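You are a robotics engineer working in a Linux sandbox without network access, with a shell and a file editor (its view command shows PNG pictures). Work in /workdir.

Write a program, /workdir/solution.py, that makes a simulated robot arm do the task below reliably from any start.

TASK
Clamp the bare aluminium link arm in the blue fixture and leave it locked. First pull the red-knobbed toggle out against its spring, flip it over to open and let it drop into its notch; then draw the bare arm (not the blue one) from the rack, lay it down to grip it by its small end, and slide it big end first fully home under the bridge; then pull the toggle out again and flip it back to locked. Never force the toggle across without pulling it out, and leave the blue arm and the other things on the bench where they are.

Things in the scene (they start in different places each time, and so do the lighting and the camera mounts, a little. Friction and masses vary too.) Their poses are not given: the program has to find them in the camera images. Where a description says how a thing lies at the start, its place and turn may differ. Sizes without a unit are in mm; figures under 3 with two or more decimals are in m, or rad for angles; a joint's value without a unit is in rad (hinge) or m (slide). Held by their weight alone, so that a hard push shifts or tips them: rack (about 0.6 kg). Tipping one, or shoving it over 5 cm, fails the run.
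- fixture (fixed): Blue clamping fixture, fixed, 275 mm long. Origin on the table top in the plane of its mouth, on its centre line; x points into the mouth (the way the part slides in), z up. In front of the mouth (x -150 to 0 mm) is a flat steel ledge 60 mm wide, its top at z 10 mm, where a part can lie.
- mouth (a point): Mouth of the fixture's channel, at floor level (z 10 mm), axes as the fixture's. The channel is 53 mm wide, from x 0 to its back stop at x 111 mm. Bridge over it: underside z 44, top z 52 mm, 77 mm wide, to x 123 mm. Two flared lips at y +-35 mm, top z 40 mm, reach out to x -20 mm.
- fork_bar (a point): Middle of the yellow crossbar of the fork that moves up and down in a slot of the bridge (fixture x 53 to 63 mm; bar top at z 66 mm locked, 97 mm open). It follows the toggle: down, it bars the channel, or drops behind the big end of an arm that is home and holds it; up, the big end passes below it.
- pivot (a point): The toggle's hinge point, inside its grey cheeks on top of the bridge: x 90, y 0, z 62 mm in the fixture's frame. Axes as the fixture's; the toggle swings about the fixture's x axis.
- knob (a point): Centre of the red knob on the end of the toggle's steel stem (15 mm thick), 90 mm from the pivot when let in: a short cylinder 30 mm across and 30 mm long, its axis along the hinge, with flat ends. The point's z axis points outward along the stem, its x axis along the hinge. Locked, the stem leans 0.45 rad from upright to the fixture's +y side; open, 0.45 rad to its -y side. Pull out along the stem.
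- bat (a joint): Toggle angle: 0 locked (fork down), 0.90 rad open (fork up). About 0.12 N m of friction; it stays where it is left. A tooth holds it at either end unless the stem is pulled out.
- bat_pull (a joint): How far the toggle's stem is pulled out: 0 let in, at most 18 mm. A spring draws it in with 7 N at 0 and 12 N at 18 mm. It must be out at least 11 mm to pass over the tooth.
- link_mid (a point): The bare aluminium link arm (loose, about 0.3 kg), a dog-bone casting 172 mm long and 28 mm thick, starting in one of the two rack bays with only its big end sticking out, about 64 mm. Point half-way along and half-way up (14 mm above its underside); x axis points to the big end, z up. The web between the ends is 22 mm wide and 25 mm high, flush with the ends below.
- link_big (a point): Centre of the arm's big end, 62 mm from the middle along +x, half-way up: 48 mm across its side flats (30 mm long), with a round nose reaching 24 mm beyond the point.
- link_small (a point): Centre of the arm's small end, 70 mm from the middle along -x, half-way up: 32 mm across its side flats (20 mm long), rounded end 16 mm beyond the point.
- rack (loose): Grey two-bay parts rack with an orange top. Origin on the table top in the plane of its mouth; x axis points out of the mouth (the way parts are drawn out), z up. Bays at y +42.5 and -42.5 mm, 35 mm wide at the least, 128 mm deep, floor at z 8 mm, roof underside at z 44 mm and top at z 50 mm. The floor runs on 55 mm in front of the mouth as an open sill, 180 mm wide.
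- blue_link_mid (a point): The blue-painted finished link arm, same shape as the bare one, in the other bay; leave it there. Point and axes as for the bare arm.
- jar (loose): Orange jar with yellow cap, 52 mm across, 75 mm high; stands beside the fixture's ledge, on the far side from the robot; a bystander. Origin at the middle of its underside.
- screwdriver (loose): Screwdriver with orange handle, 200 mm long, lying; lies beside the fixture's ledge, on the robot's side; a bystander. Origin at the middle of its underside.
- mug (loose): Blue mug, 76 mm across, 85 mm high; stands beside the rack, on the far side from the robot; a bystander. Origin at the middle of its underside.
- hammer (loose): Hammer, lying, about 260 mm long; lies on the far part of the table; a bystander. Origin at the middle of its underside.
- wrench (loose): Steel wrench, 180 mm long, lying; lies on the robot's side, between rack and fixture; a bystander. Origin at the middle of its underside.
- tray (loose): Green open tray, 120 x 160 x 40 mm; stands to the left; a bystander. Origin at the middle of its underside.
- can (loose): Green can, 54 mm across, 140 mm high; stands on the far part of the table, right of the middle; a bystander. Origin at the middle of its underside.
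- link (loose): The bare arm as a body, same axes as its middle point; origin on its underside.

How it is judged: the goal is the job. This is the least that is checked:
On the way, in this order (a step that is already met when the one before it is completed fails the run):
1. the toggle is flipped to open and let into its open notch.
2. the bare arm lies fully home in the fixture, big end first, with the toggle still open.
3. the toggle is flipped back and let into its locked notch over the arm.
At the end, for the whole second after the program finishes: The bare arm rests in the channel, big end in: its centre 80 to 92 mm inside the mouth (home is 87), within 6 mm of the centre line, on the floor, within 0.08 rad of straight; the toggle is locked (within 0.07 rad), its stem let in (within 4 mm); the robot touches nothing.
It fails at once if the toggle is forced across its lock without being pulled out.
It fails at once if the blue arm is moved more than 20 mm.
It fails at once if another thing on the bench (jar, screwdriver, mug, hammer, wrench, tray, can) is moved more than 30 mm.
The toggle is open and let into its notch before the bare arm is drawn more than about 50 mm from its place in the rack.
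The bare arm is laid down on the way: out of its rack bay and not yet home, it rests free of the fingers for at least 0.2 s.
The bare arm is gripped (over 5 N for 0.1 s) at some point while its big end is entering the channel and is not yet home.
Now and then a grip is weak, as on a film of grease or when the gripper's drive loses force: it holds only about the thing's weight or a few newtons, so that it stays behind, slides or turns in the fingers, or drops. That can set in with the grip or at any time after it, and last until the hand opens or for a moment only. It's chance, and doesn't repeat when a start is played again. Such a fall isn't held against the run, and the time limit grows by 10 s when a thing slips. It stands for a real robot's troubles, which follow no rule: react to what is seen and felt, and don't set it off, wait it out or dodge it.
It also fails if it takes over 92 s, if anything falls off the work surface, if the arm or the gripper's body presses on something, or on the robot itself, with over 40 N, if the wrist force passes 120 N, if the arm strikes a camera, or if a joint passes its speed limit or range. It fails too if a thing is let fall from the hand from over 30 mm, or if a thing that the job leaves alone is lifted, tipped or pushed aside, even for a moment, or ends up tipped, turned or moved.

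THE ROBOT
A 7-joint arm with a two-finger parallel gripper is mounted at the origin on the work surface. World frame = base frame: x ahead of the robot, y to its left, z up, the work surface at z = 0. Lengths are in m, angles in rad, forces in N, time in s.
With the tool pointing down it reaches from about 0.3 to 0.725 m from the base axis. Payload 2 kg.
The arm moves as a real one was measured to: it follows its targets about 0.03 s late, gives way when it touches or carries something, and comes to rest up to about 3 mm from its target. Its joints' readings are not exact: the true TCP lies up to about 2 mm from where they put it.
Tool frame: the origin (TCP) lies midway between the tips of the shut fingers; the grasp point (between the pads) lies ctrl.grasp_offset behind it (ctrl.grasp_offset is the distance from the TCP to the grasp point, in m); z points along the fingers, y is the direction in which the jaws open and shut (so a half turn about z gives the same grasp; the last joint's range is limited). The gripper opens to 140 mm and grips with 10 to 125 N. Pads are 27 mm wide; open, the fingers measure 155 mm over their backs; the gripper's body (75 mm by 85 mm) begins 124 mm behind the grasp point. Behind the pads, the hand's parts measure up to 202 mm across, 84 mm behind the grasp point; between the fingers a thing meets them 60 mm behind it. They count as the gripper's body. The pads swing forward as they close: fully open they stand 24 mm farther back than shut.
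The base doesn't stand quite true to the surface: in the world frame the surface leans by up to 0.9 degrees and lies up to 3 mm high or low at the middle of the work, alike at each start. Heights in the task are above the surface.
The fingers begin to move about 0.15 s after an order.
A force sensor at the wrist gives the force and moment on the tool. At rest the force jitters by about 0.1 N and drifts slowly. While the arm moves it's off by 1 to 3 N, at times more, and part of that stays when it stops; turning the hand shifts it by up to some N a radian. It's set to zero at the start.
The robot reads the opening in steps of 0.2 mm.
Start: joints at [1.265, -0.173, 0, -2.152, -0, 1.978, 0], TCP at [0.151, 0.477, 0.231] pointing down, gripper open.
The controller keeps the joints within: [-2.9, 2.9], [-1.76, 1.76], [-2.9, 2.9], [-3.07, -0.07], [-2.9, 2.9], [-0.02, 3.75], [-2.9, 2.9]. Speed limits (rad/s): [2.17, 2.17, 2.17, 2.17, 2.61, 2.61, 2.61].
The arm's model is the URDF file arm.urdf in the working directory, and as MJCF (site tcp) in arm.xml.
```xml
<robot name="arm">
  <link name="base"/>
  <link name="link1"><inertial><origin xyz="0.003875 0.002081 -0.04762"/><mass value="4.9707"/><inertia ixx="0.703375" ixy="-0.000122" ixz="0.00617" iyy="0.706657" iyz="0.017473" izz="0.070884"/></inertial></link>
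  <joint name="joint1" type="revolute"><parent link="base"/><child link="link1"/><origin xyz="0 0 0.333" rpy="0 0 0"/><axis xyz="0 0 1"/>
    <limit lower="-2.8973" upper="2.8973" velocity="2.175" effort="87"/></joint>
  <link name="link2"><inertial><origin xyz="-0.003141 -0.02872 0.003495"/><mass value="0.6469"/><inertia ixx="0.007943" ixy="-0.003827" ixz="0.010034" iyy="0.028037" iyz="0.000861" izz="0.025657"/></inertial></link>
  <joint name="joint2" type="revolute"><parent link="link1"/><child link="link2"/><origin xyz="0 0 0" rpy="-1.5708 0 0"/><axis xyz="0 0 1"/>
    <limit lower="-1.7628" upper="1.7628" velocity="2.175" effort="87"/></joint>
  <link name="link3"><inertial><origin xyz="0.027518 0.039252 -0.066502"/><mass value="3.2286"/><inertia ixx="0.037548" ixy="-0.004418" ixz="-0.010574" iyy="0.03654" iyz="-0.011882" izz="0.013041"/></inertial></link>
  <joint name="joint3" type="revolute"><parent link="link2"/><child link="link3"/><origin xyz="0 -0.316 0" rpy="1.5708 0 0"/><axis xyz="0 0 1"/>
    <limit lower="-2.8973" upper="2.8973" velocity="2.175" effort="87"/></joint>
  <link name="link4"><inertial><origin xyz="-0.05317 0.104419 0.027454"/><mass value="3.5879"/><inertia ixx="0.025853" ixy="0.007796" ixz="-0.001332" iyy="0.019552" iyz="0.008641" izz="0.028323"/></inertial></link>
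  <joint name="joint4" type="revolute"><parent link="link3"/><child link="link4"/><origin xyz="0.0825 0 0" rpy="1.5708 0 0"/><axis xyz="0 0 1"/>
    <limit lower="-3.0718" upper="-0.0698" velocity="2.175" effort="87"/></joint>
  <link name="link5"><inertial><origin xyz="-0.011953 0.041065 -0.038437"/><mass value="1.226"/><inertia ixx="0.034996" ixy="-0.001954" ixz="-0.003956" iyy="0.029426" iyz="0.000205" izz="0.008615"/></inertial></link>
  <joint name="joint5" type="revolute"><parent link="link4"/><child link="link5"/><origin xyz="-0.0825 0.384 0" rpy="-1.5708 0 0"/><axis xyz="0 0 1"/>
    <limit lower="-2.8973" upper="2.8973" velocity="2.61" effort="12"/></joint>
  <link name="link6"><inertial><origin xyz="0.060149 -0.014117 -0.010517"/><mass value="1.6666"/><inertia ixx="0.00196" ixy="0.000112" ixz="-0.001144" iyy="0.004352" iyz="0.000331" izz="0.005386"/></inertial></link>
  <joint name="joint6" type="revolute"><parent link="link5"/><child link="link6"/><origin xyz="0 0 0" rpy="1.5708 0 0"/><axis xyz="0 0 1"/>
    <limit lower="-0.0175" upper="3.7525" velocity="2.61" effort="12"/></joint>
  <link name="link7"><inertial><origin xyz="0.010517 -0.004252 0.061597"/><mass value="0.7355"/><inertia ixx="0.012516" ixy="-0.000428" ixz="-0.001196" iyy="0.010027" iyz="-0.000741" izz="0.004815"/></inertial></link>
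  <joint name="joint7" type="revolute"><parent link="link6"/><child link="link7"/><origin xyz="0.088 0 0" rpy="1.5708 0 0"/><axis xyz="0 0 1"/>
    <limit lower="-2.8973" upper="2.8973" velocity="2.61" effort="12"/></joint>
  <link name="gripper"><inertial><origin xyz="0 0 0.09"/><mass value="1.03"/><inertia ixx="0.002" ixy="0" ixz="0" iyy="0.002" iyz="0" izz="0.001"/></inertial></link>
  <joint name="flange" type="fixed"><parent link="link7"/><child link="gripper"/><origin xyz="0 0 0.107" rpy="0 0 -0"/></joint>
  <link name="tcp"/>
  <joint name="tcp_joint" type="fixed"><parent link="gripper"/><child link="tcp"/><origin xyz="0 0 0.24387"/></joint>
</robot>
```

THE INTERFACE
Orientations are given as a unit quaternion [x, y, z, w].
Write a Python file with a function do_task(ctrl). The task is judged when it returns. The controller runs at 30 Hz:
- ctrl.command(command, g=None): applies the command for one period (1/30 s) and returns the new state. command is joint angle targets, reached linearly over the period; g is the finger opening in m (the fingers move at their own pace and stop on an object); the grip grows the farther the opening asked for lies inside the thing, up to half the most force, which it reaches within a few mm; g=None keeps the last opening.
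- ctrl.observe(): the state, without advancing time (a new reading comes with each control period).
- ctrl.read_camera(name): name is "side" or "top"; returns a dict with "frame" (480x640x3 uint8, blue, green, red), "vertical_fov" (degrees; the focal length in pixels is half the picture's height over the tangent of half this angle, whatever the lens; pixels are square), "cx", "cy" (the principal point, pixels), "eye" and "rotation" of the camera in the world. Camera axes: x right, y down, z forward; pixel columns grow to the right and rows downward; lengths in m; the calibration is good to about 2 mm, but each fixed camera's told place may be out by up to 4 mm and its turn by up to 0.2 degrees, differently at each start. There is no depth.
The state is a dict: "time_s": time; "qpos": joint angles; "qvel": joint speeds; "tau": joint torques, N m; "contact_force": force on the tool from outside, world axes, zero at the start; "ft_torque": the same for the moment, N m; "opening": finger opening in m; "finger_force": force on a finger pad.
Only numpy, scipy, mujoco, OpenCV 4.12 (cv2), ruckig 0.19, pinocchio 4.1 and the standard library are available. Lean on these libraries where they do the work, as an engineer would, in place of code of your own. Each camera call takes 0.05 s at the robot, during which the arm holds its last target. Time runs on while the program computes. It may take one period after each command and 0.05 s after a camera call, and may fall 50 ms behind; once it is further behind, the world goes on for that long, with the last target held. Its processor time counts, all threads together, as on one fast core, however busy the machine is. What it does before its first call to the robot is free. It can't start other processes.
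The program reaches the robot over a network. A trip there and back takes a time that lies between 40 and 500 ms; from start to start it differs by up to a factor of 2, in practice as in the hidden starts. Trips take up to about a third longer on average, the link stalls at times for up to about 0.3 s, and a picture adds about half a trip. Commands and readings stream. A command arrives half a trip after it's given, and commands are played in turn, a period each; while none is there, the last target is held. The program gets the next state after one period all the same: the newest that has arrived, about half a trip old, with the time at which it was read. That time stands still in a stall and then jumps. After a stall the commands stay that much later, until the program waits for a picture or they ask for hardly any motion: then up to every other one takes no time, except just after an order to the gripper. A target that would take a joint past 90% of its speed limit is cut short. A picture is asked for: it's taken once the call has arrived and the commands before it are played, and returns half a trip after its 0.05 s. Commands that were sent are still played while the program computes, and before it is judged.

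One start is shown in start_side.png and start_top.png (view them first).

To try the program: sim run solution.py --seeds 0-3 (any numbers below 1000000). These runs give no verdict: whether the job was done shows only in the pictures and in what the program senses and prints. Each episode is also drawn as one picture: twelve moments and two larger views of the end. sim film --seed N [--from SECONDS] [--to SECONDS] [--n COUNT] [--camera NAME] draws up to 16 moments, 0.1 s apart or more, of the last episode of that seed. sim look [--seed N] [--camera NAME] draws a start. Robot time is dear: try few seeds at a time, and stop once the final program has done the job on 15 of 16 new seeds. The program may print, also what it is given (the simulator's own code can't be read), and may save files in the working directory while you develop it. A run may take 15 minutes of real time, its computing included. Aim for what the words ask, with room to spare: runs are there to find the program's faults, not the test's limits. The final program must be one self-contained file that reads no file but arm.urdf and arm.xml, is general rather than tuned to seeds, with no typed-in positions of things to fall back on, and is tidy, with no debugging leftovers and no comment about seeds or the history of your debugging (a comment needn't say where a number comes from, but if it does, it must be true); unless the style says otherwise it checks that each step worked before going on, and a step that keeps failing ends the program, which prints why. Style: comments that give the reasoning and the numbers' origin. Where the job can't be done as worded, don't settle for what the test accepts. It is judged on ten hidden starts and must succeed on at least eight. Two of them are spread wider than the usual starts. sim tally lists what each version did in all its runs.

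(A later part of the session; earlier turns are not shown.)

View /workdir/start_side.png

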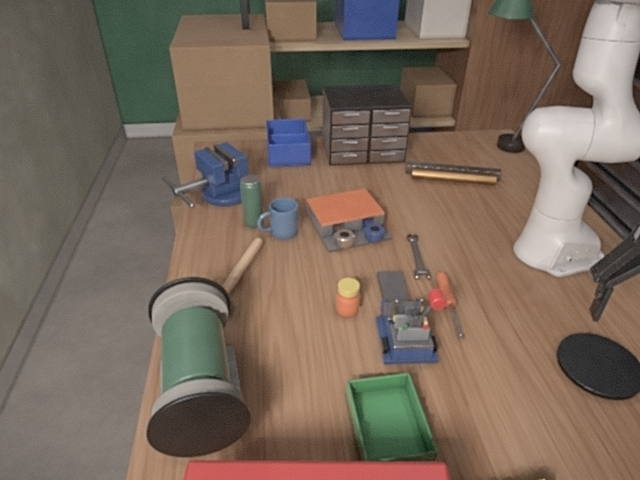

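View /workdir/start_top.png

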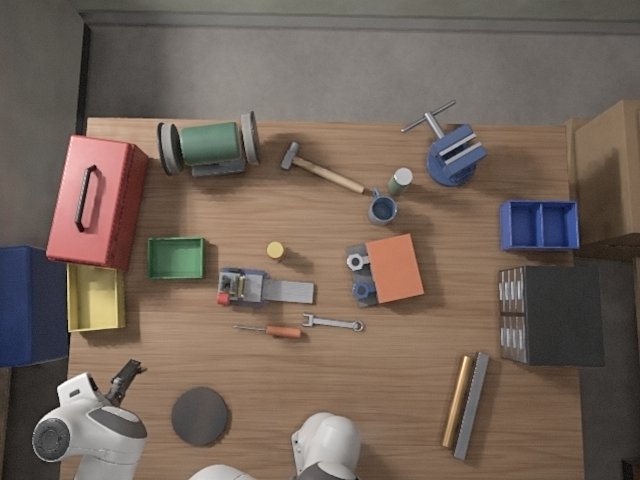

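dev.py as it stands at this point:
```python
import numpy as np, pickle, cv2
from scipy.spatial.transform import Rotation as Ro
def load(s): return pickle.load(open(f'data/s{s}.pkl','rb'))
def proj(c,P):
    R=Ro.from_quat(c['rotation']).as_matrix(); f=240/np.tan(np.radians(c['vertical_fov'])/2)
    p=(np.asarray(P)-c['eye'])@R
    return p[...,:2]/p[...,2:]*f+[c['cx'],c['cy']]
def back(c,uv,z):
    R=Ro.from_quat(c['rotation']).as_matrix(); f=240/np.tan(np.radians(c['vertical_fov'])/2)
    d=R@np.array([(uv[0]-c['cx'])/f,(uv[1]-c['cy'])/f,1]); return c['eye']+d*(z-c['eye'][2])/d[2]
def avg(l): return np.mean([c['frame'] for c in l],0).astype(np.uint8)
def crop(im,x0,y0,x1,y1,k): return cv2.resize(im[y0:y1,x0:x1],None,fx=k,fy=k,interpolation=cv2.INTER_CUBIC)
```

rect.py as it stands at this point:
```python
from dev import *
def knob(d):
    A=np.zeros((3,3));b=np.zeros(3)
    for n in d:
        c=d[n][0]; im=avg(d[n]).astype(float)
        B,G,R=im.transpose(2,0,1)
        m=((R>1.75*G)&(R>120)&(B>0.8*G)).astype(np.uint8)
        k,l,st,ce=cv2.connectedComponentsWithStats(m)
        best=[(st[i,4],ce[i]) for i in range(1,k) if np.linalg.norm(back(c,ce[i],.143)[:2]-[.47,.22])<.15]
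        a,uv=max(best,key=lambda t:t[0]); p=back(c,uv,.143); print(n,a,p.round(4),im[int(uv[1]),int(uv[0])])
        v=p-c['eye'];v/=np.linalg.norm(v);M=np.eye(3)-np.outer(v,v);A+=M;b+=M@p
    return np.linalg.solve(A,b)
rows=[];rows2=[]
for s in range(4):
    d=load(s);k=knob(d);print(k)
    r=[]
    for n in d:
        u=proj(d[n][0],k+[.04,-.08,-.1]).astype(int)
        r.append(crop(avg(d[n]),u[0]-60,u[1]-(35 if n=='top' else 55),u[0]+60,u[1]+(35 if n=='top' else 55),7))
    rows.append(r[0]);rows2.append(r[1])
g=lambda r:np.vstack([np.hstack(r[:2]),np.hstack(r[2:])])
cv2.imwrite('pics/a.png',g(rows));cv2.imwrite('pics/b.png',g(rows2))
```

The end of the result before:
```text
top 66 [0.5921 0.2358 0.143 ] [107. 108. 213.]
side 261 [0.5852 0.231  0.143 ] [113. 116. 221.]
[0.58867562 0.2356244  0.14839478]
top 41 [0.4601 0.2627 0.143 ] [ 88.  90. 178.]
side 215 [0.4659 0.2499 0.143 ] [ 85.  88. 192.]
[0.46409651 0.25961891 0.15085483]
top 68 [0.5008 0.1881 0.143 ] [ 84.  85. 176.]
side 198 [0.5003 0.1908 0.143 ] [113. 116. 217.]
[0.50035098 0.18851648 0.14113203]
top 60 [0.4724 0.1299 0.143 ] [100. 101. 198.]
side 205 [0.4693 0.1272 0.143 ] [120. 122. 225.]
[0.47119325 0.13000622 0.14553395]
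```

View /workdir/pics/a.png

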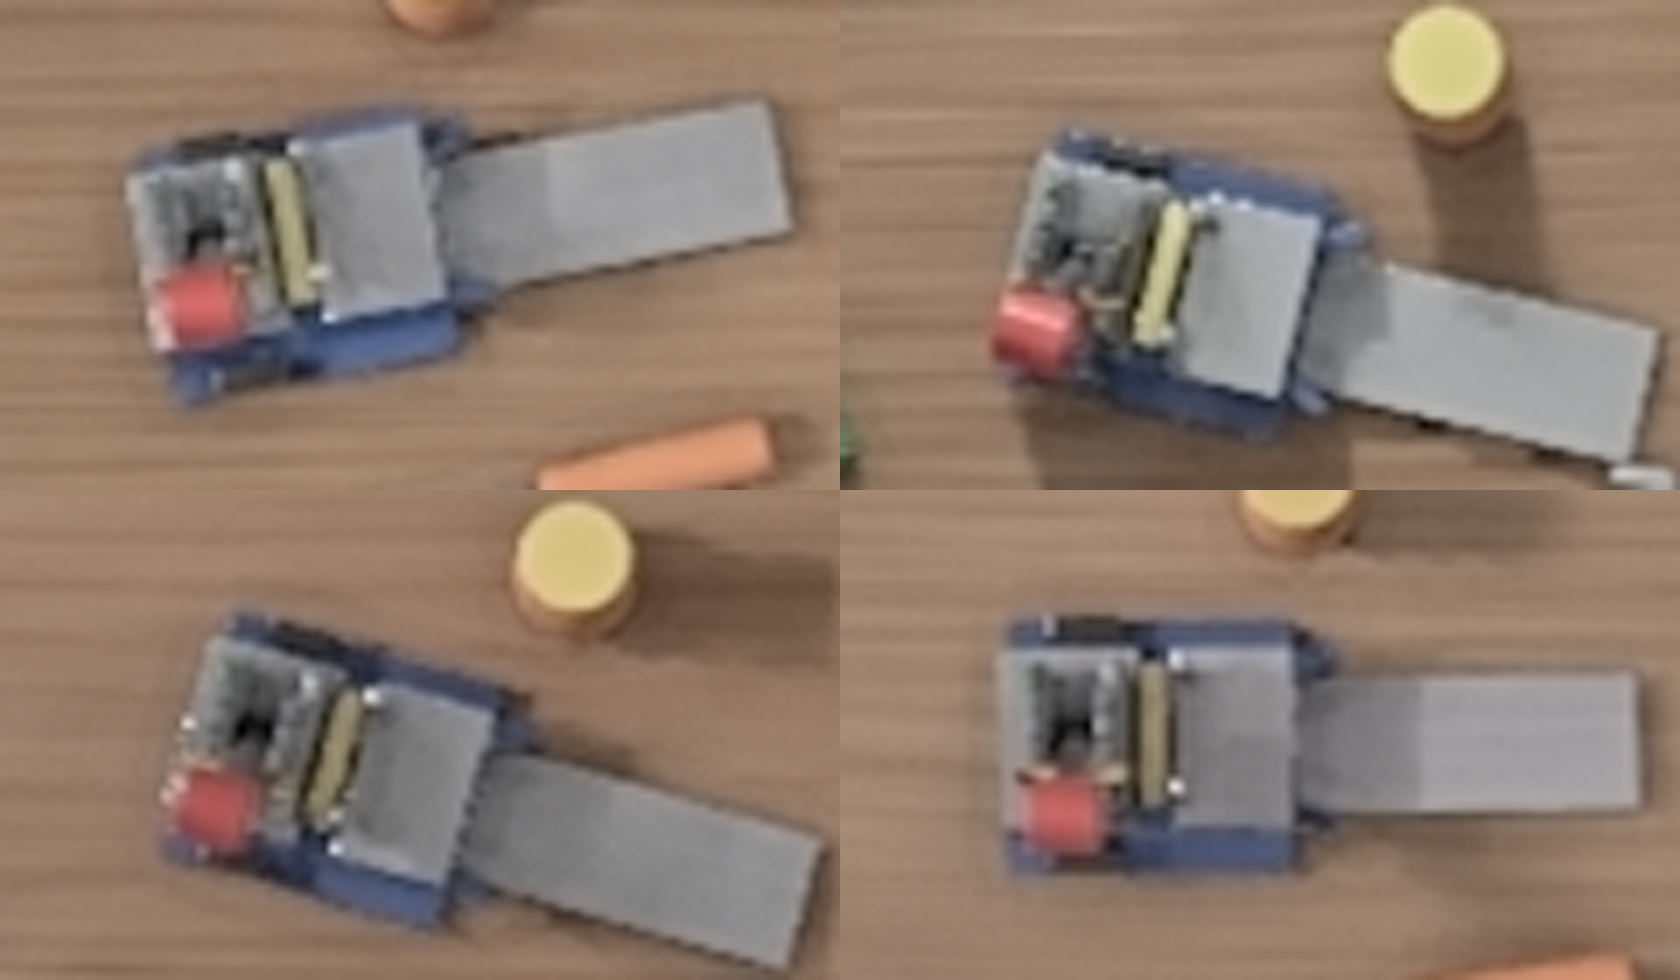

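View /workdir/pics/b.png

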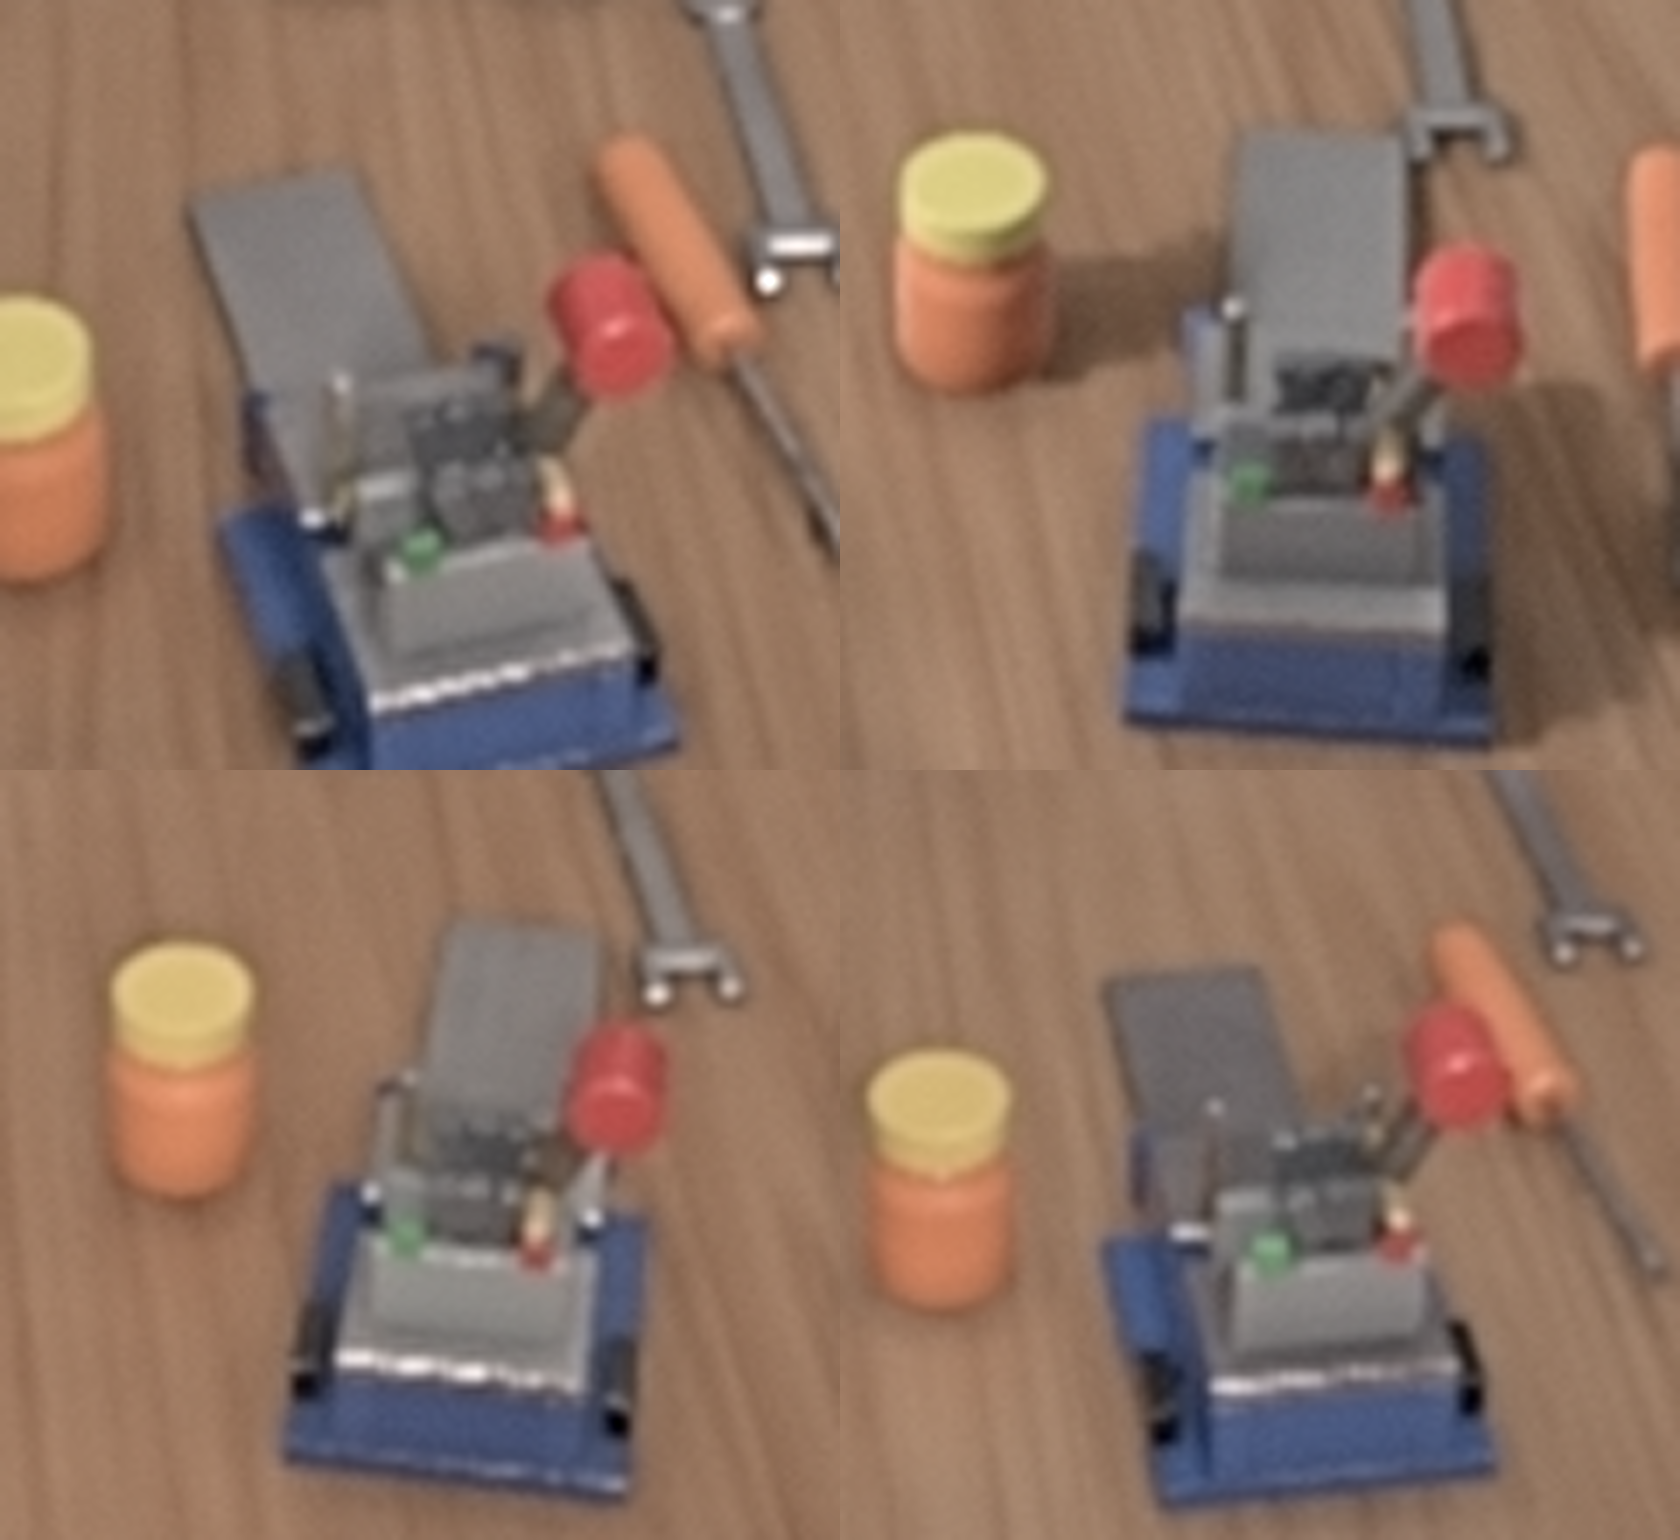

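```bash
cd /workdir; cat > vis.py <<'E'
import cv2
import numpy as np
from scipy.spatial.transform import Rotation

cv2.setNumThreads(1)
MM = 1e-3
UP = np.array([0.0, 0.0, 1.0])


class Failure(Exception):
    """A step that cannot be completed; the message says why."""


class Frame:
    """An upright frame in the world: an origin and a turn about the vertical."""

    def __init__(self, origin, yaw):
        self.origin, self.yaw = np.array(origin, float), float(yaw)
        c, s = np.cos(yaw), np.sin(yaw)
        self.axes = np.array([[c, -s, 0], [s, c, 0], [0, 0, 1]])
        self.x, self.y = self.axes[:, 0], self.axes[:, 1]

    def world(self, local):
        return np.asarray(local) @ self.axes.T + self.origin

    def local(self, world):
        return (np.asarray(world) - self.origin) @ self.axes


def box(x0, x1, y0, y1, z0, z1):
    return np.array([[x, y, z] for x in (x0, x1) for y in (y0, y1) for z in (z0, z1)]) * MM


def disc(x, y, radius, z0, z1):
    ring = np.linspace(0, 2 * np.pi, 16, endpoint=False)
    return np.array([[x + radius * np.cos(a), y + radius * np.sin(a), z] for a in ring for z in (z0, z1)]) * MM


PIVOT = np.array([90, 0, 62]) * MM
STEM = 90 * MM
LOCKED, OPEN = 0.45, -0.45

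def stem_dir(lean):
    return np.array([0, np.sin(lean), np.cos(lean)])

WOOD, GREY, BLUE, RED, ORANGE, YELLOW = (0.21, -0.21), (0, 0), (-0.2, 0.5), (0.8, 0), (0.42, -0.24), (0.03, -0.35)
KNOB_SHAPE = disc(0, 0, 15, -15, 15)[:, ::-1]

FIXTURE_PARTS = [
    (box(-150, 0, -30, 30, 0, 10), GREY),
    (box(0, 125, -55, 55, 0, 10), BLUE),
    (box(-20, 0, 30, 40, 10, 40), BLUE),
    (box(-20, 0, -40, -30, 10, 40), BLUE),
    (box(0, 123, -38.5, 38.5, 10, 44), BLUE),
    (box(0, 123, -38.5, 38.5, 44, 52), GREY),
    (box(53, 63, -30, 30, 60, 66), YELLOW),
    (box(70, 110, -30, 30, 52, 85), GREY),
    (KNOB_SHAPE + PIVOT + STEM * stem_dir(LOCKED), RED),
]

def rack_parts(blue_y):
    return [
        (box(-134, 55, -90, 90, 0, 8), GREY),
        (box(-134, 0, -90, 90, 8, 44), GREY),
        (box(0, 40, blue_y - 11, blue_y + 11, 8, 33), BLUE),
        (disc(40, blue_y, 24, 8, 36), BLUE),
        (disc(40, -blue_y, 24, 8, 36), GREY),
        (box(-134, 0, -90, 90, 44, 50), ORANGE),
    ]


class View:
    def __init__(self, shots):
        shot = shots[0]
        self.eye = np.array(shot["eye"])
        self.axes = Rotation.from_quat(shot["rotation"]).as_matrix()
        self.centre = np.array([shot["cx"], shot["cy"]])
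        self.bgr = np.mean([s["frame"] for s in shots], axis=0, dtype=np.float32)
        self.focal = self.bgr.shape[0] / 2 / np.tan(np.radians(shot["vertical_fov"]) / 2)
        b, g, r = cv2.split(cv2.GaussianBlur(self.bgr, (0, 0), 0.7))
        level = (b + g + r) / 3 + 5
        self.tint = cv2.merge([(r - g) / level, (b - g) / level])

    def project(self, points):
        p = (np.asarray(points) - self.eye) @ self.axes
        return p[..., :2] / p[..., 2:] * self.focal + self.centre

    def ray(self, pixel):
        d = self.axes @ np.append((np.asarray(pixel) - self.centre) / self.focal, 1)
        return d / np.linalg.norm(d)

    def at_height(self, pixel, z):
        d = self.ray(pixel)
        return self.eye + d * (z - self.eye[2]) / d[2]

    def window(self, points, margin):
        uv = self.project(points)
        size = self.bgr.shape[1::-1]
        lo = np.clip(np.floor(uv.min(0)) - margin, 0, np.subtract(size, 2)).astype(int)
        hi = np.clip(np.ceil(uv.max(0)) + margin, lo + 2, size).astype(int)
        return lo, hi

    def paint(self, parts, frame, window, ground, fine=4, blur=1.1):
        lo, hi = window
        w, h = hi - lo
        canvas = np.empty((h * fine, w * fine, len(ground)), np.float32)
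        cv2.rectangle(canvas, (0, 0), (int(w * fine), int(h * fine)), tuple(map(float, ground)), -1)
        for points, colour in parts:
            uv = (self.project(frame.world(points)) - lo + 0.5) * fine - 0.5
            hull = cv2.convexHull(np.round(uv * 16).astype(np.int32))
            cv2.fillConvexPoly(canvas, hull, tuple(map(float, colour)), shift=4)
        return cv2.GaussianBlur(cv2.resize(canvas, (w, h), interpolation=cv2.INTER_AREA), (0, 0), blur)


def cut(image, window):
    lo, hi = window
    return image[lo[1]:hi[1], lo[0]:hi[0]]


def gain(view, parts, frame):
    window = view.window(frame.world(np.vstack([p for p, _ in parts])), 4)
    seen = cut(view.tint, window)
    model = view.paint(parts, frame, window, WOOD, fine=1)
    return (np.sum((seen - WOOD) ** 2) - np.sum((seen - model) ** 2)) / (np.sum((model - WOOD) ** 2) + 1)


def refine(view, parts, frame, rounds=6):
    window = view.window(frame.world(np.vstack([p for p, _ in parts])), 6)
    seen = cut(view.tint, window)
    ground = np.median(np.vstack([seen[0], seen[-1], seen[:, 0], seen[:, -1]]), axis=0)
    def paint(p):
        return view.paint(parts, Frame([p[0], p[1], frame.origin[2]], p[2]), window, ground).reshape(-1, 2)
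    pose = np.array([*frame.origin[:2], frame.yaw])
    steps = np.diag([1 * MM, 1 * MM, 0.01])
    for i in range(rounds):
        if i % 3 == 0:
            slope = np.stack([(paint(pose + s) - paint(pose - s)).ravel() / 2 for s in steps], 1)
        miss = seen.reshape(-1, 2) - paint(pose)
        weight = np.repeat(1 / (1 + np.sum(miss ** 2, 1) / 0.15 ** 2), 2)
        pose += steps @ np.linalg.solve(slope.T @ (slope * weight[:, None]), slope.T @ (weight * miss.ravel()))
    return Frame([pose[0], pose[1], frame.origin[2]], pose[2])


def blobs(mask, least, most):
    count, labels, stats, centres = cv2.connectedComponentsWithStats(mask.astype(np.uint8))
    return [(centres[i], labels == i) for i in range(1, count) if least <= stats[i, cv2.CC_STAT_AREA] <= most]


def red_spots(view):
    return [c for c, _ in blobs((view.tint[..., 0] > 0.5) & (view.tint[..., 1] > -0.14), 40, 600)]


def find_fixture(top):
    knob = PIVOT + STEM * stem_dir(LOCKED)
    guesses = []
    for spot in red_spots(top):
        at = top.at_height(spot, knob[2])
        if np.hypot(*at[:2]) < 0.8:
            guesses += [Frame(at - Frame([0, 0, 0], yaw).world(knob), yaw) for yaw in np.arange(-np.pi, np.pi, 0.08)]
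    return max(guesses, key=lambda f: gain(top, FIXTURE_PARTS, f))


def find_rack(top):
    orange = (top.tint[..., 0] > 0.32) & (top.tint[..., 1] < -0.12)
    guesses = []
    for _, mask in blobs(cv2.morphologyEx(orange.astype(np.uint8), cv2.MORPH_OPEN, np.ones((5, 5))), 1500, 5000):
        corners = np.array([top.at_height(c, 50 * MM) for c in cv2.boxPoints(cv2.minAreaRect(cv2.findNonZero(mask.astype(np.uint8))))])
        edge = corners[1] - corners[0]
        for yaw in np.arctan2(edge[1], edge[0]) + np.arange(4) * np.pi / 2:
            frame = Frame(corners.mean(0) - Frame([0, 0, 0], yaw).world([-67 * MM, 0, 50 * MM]), yaw)
            guesses += [(frame, 42.5), (frame, -42.5)]
    return max(guesses, key=lambda g: gain(top, rack_parts(g[1]), g[0]))
E
cat > t1.py <<'E'
from vis import *
import dev,time
rows=[]
def show(v,parts,f):
    c=v.project(f.world([-.02,0,.03])).astype(int); w=(c-[60,60],c+[60,60])
    a=cut(v.tint,w);b=v.paint(parts,f,w,WOOD)
    col=lambda t:np.clip(128+np.dstack([t[...,1],0*t[...,0],t[...,0]])*200,0,255).astype(np.uint8)
    return cv2.resize(np.hstack([col(a),col((a-b)*2)]),None,fx=2,fy=2)
for s in range(4):
    d=dev.load(s);t=time.process_time();top,side=View(d['top']),View(d['side'])
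    f=find_fixture(top);r,by=find_rack(top);row=[]
    for parts,g in((FIXTURE_PARTS,f),(rack_parts(by),r)):
        for v in(top,side):
            g=refine(v,parts,g,9);print(s,(g.origin*1e3).round(1),round(np.degrees(g.yaw)%360,2),round(gain(v,parts,g),2), v.tint[tuple(v.project(g.world([-.07,0,.01 if parts is FIXTURE_PARTS else .05])).astype(int)[::-1])], np.median(v.tint[200:400,200:450].reshape(-1,2),0));row.append(show(v,parts,g))
    print(time.process_time()-t,by);rows.append(np.hstack(row))
cv2.imwrite('pics/a.png',np.vstack(rows))
E
OMP_NUM_THREADS=1 python3 t1.py
```

View /workdir/pics/a.png

```text
0 [647.5 154.9   0. ] 100.55 0.53 [-0.00094232  0.01102434] [ 0.21038191 -0.1701611 ]
0 [641.7 151.4   0. ] 100.89 0.49 [ 0.03814939 -0.00990666] [ 0.2537681  -0.18254174]
0 [ 594.  -175.8    0. ] 85.55 0.57 [ 0.40394384 -0.20896941] [ 0.21038191 -0.1701611 ]
0 [ 589.9 -171.6    0. ] 85.65 0.66 [ 0.49143216 -0.24601251] [ 0.2537681  -0.18254174]
0.108979981 42.5
1 [478.6 164.1   0. ] 75.85 0.52 [-0.01411426  0.00262409] [ 0.20145753 -0.17275152]
1 [481.3 156.3   0. ] 75.86 0.42 [ 0.01751349 -0.00295834] [ 0.23181799 -0.17335558]
1 [ 538.6 -204.5    0. ] 95.66 0.7 [ 0.44073707 -0.20355105] [ 0.20145753 -0.17275152]
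1 [ 541.6 -209.5    0. ] 94.41 0.7 [ 0.5016941 -0.2217335] [ 0.23181799 -0.17335558]
0.10308383999999998 42.5
2 [515.5  91.1   0. ] 75.07 0.49 [0.00736545 0.00986024] [ 0.22104798 -0.1627591 ]
2 [515.1  92.5   0. ] 74.72 0.36 [ 0.04911559 -0.02301255] [ 0.26478657 -0.18265   ]
2 [ 541.8 -262.5    0. ] 76.04 0.63 [ 0.42902687 -0.215642  ] [ 0.22104798 -0.1627591 ]
2 [ 544.6 -251.6    0. ] 77.14 0.53 [ 0.48995006 -0.23531304] [ 0.26478657 -0.18265   ]
0.08563832299999996 42.5
3 [514.6  40.2   0. ] 91.85 0.46 [0.01954777 0.0181731 ] [ 0.19839473 -0.15296847]
3 [512.3  39.4   0. ] 92.26 0.52 [0.05704407 0.00667919] [ 0.23898435 -0.17247552]
3 [ 452.  -351.5    0. ] 89.67 0.68 [ 0.44141552 -0.21082953] [ 0.19839473 -0.15296847]
3 [ 451.  -346.9    0. ] 88.92 0.63 [ 0.46137556 -0.20020786] [ 0.23898435 -0.17247552]
0.08373502299999991 42.5
```

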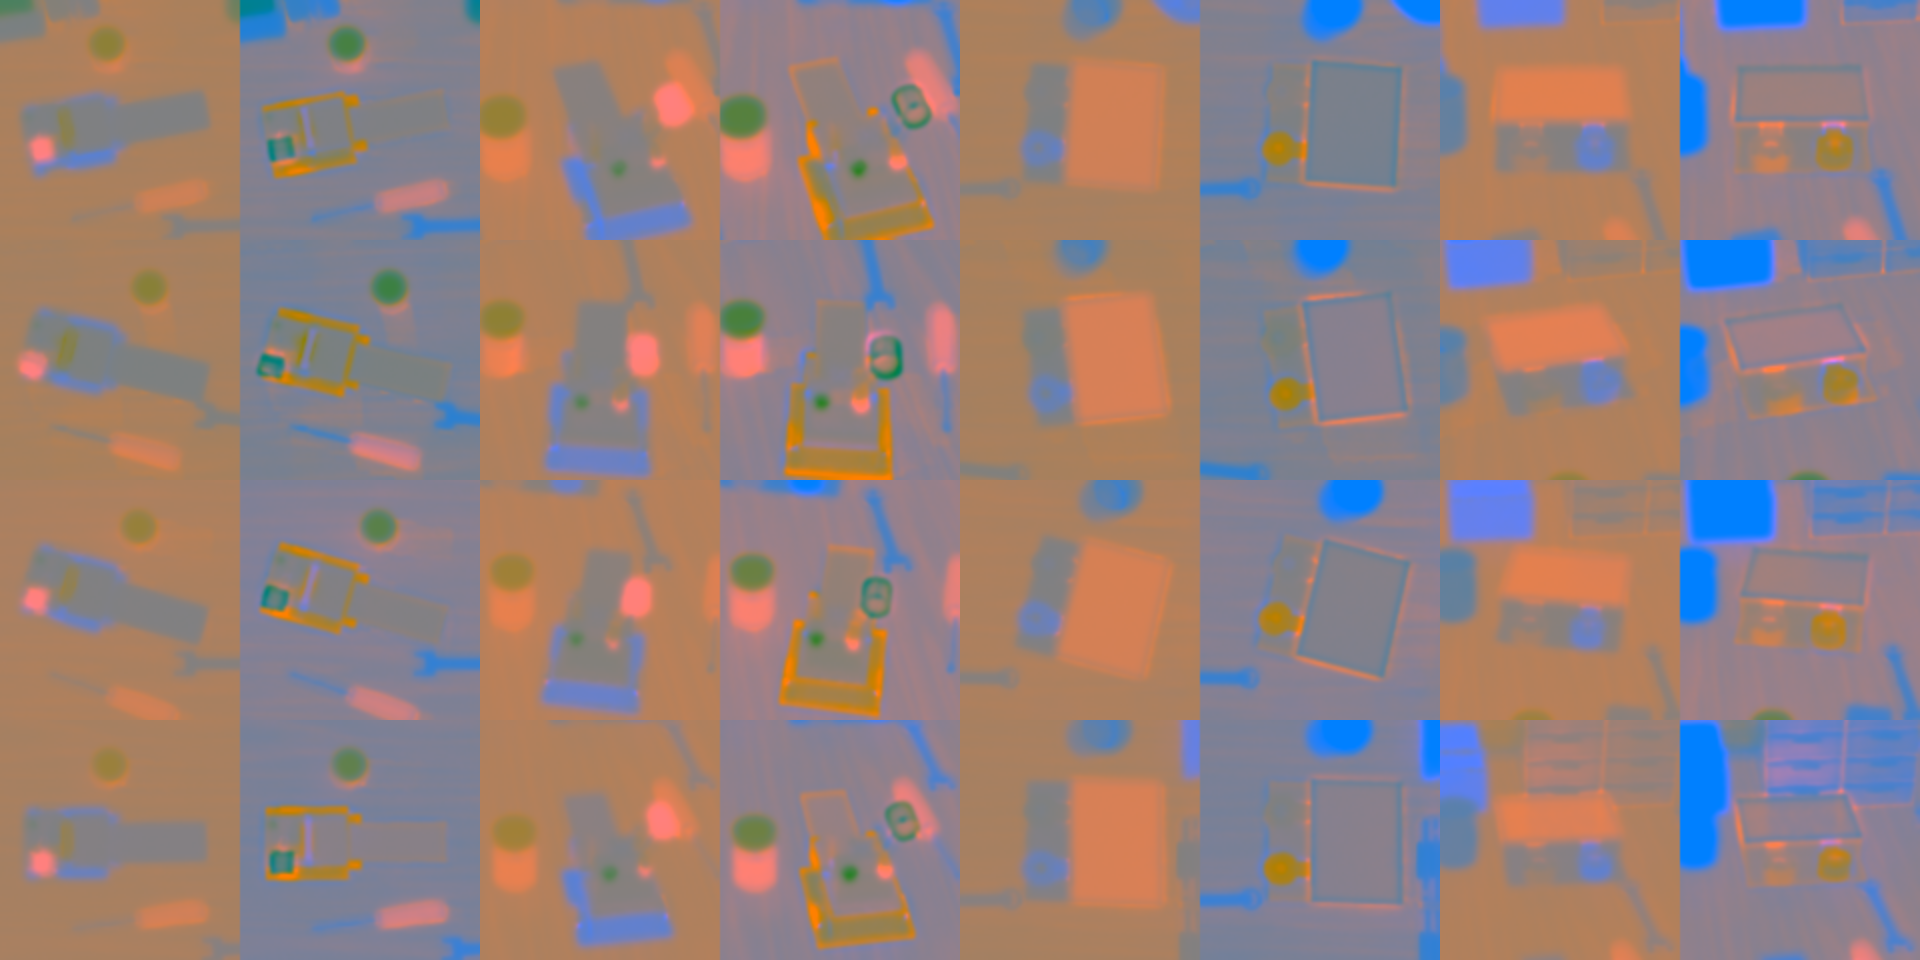

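```bash
cd /workdir; python3 - <<'E'
s=open('vis.py').read()
s=s.replace("""        b, g, r = cv2.split(cv2.GaussianBlur(self.bgr, (0, 0), 0.7))
        level = (b + g + r) / 3 + 5
""","""        b, g, r = cv2.split(self.bgr)
        self.grey = cv2.cvtColor(self.bgr, cv2.COLOR_BGR2GRAY)
        level = cv2.GaussianBlur(self.grey, (0, 0), 1.6) + 5
""").replace("blur=1.1","blur=1.6")
open('vis.py','w').write(s)
E
cat > t2.py <<'E'
from vis import *
import dev
from scipy.optimize import least_squares
V=[];tiles=[]
for s in range(4):
    d=dev.load(s);top,side=View(d['top']),View(d['side']);f=find_fixture(top);r,by=find_rack(top)
    V+=[[v,f,r] for v in(top,side)]
def mk(p):
    bw,bx,rd,rw,lx,blur=p[:6];B,Rd,O,Y=p[6:].reshape(4,2)/20
    F=[(box(-150,0,-30,30,0,10),GREY),(box(0,bx,-bw,bw,0,10),B)]+[(q,B) for q,_ in FIXTURE_PARTS[2:5]]+[FIXTURE_PARTS[5],(FIXTURE_PARTS[6][0],Y),FIXTURE_PARTS[7],(FIXTURE_PARTS[8][0],Rd)]
    Rk=[(box(-rd,55,-90,90,0,8),GREY),(box(-rd,0,-rw,rw,8,44),GREY),(box(0,40,31.5,53.5,8,33),B),(disc(lx,42.5,24,8,36),B),(box(-rd,0,-rw,rw,44,50),O)]
    return F,Rk,blur/5
p=np.r_[55,125,134,90,40,8,np.ravel([BLUE,RED,ORANGE,YELLOW])*20]
for it in range(5):
    F,Rk,_=mk(p)
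    for e in V: e[1]=refine(e[0],F,e[1]);e[2]=refine(e[0],Rk,e[2])
    def res(p):
        F,Rk,bl=mk(p);o=[]
        for v,f,r in V:
            for parts,ref,fr in((F,FIXTURE_PARTS,f),(Rk,rack_parts(42.5),r)):
                w=v.window(fr.world(np.vstack([q for q,_ in ref])),6);seen=cut(v.tint,w)
                gr=np.median(np.vstack([seen[0],seen[-1],seen[:,0],seen[:,-1]]),axis=0)
                o.append(np.tanh((seen-v.paint(parts,fr,w,gr,blur=bl)).ravel()/.2))
        return np.concatenate(o).astype(float)
    J=np.stack([(res(p+e)-res(p-e))/2 for e in np.eye(len(p))],1);r=res(p);p=p-np.linalg.lstsq(J,r,rcond=None)[0]
    print(r@r,p[:5].round(1),p[5]/5,(p[6:]/20).round(2))
for v,f,r in V:
    print((f.origin*1e3).round(1),round(np.degrees(f.yaw),2),(r.origin*1e3).round(1),round(np.degrees(r.yaw)%360,2))
    X,Y=np.meshgrid(np.arange(-20,90,.25),np.arange(100,-100,-.25))
    uv=v.project(r.world(np.dstack([X,Y,0*X+36])*MM)).astype(np.float32)
    t=np.clip(cv2.remap(v.bgr,uv,None,cv2.INTER_CUBIC),0,255).astype(np.uint8)
    for y in(42.5,-42.5): cv2.drawMarker(t,(240,int((100-y)*4)),(0,255,0),0,8)
    tiles.append(t)
cv2.imwrite('pics/a.png',np.vstack([np.hstack(tiles[::2]),np.hstack(tiles[1::2])]))
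E
OMP_NUM_THREADS=1 python3 t2.py
```

View /workdir/pics/a.png

```text
12515.855506912214 [ 53.5 123.9 134.   91.5  39.6] 1.9856288773628972 [-0.11  0.34  0.81 -0.04  0.43 -0.21  0.1  -0.37]
6524.457532476217 [ 53.1 123.1 134.3  91.7  38.7] 2.0732494295644632 [-0.11  0.36  0.82 -0.04  0.43 -0.21  0.11 -0.38]
6452.9925645210415 [ 53.1 122.7 134.5  91.7  38.5] 2.081204365308197 [-0.11  0.37  0.82 -0.04  0.43 -0.21  0.11 -0.38]
6438.1994451296705 [ 53.1 122.4 134.5  91.6  38.4] 2.0839464630938354 [-0.11  0.37  0.82 -0.04  0.43 -0.21  0.11 -0.38]
6430.001845376404 [ 53.  122.2 134.5  91.7  38.3] 2.0838775506815663 [-0.11  0.37  0.82 -0.04  0.43 -0.21  0.11 -0.38]
[647.2 155.6   0. ] 100.42 [ 593.5 -173.9    0. ] 84.62
[640.1 152.1   0. ] 100.91 [ 589.6 -169.4    0. ] 85.98
[479.2 164.3   0. ] 75.44 [ 537.8 -202.9    0. ] 94.83
[481.7 153.7   0. ] 75.44 [ 542.5 -208.5    0. ] 94.71
[515.4  91.4   0. ] 75.11 [ 542.  -260.4    0. ] 75.62
[515.4  94.2   0. ] 74.75 [ 545.3 -248.9    0. ] 76.55
[514.5  41.    0. ] 92.03 [ 452.  -349.8   -0. ] 89.03
[512.   40.9   0. ] 92.39 [ 451.2 -344.7   -0. ] 89.39
```

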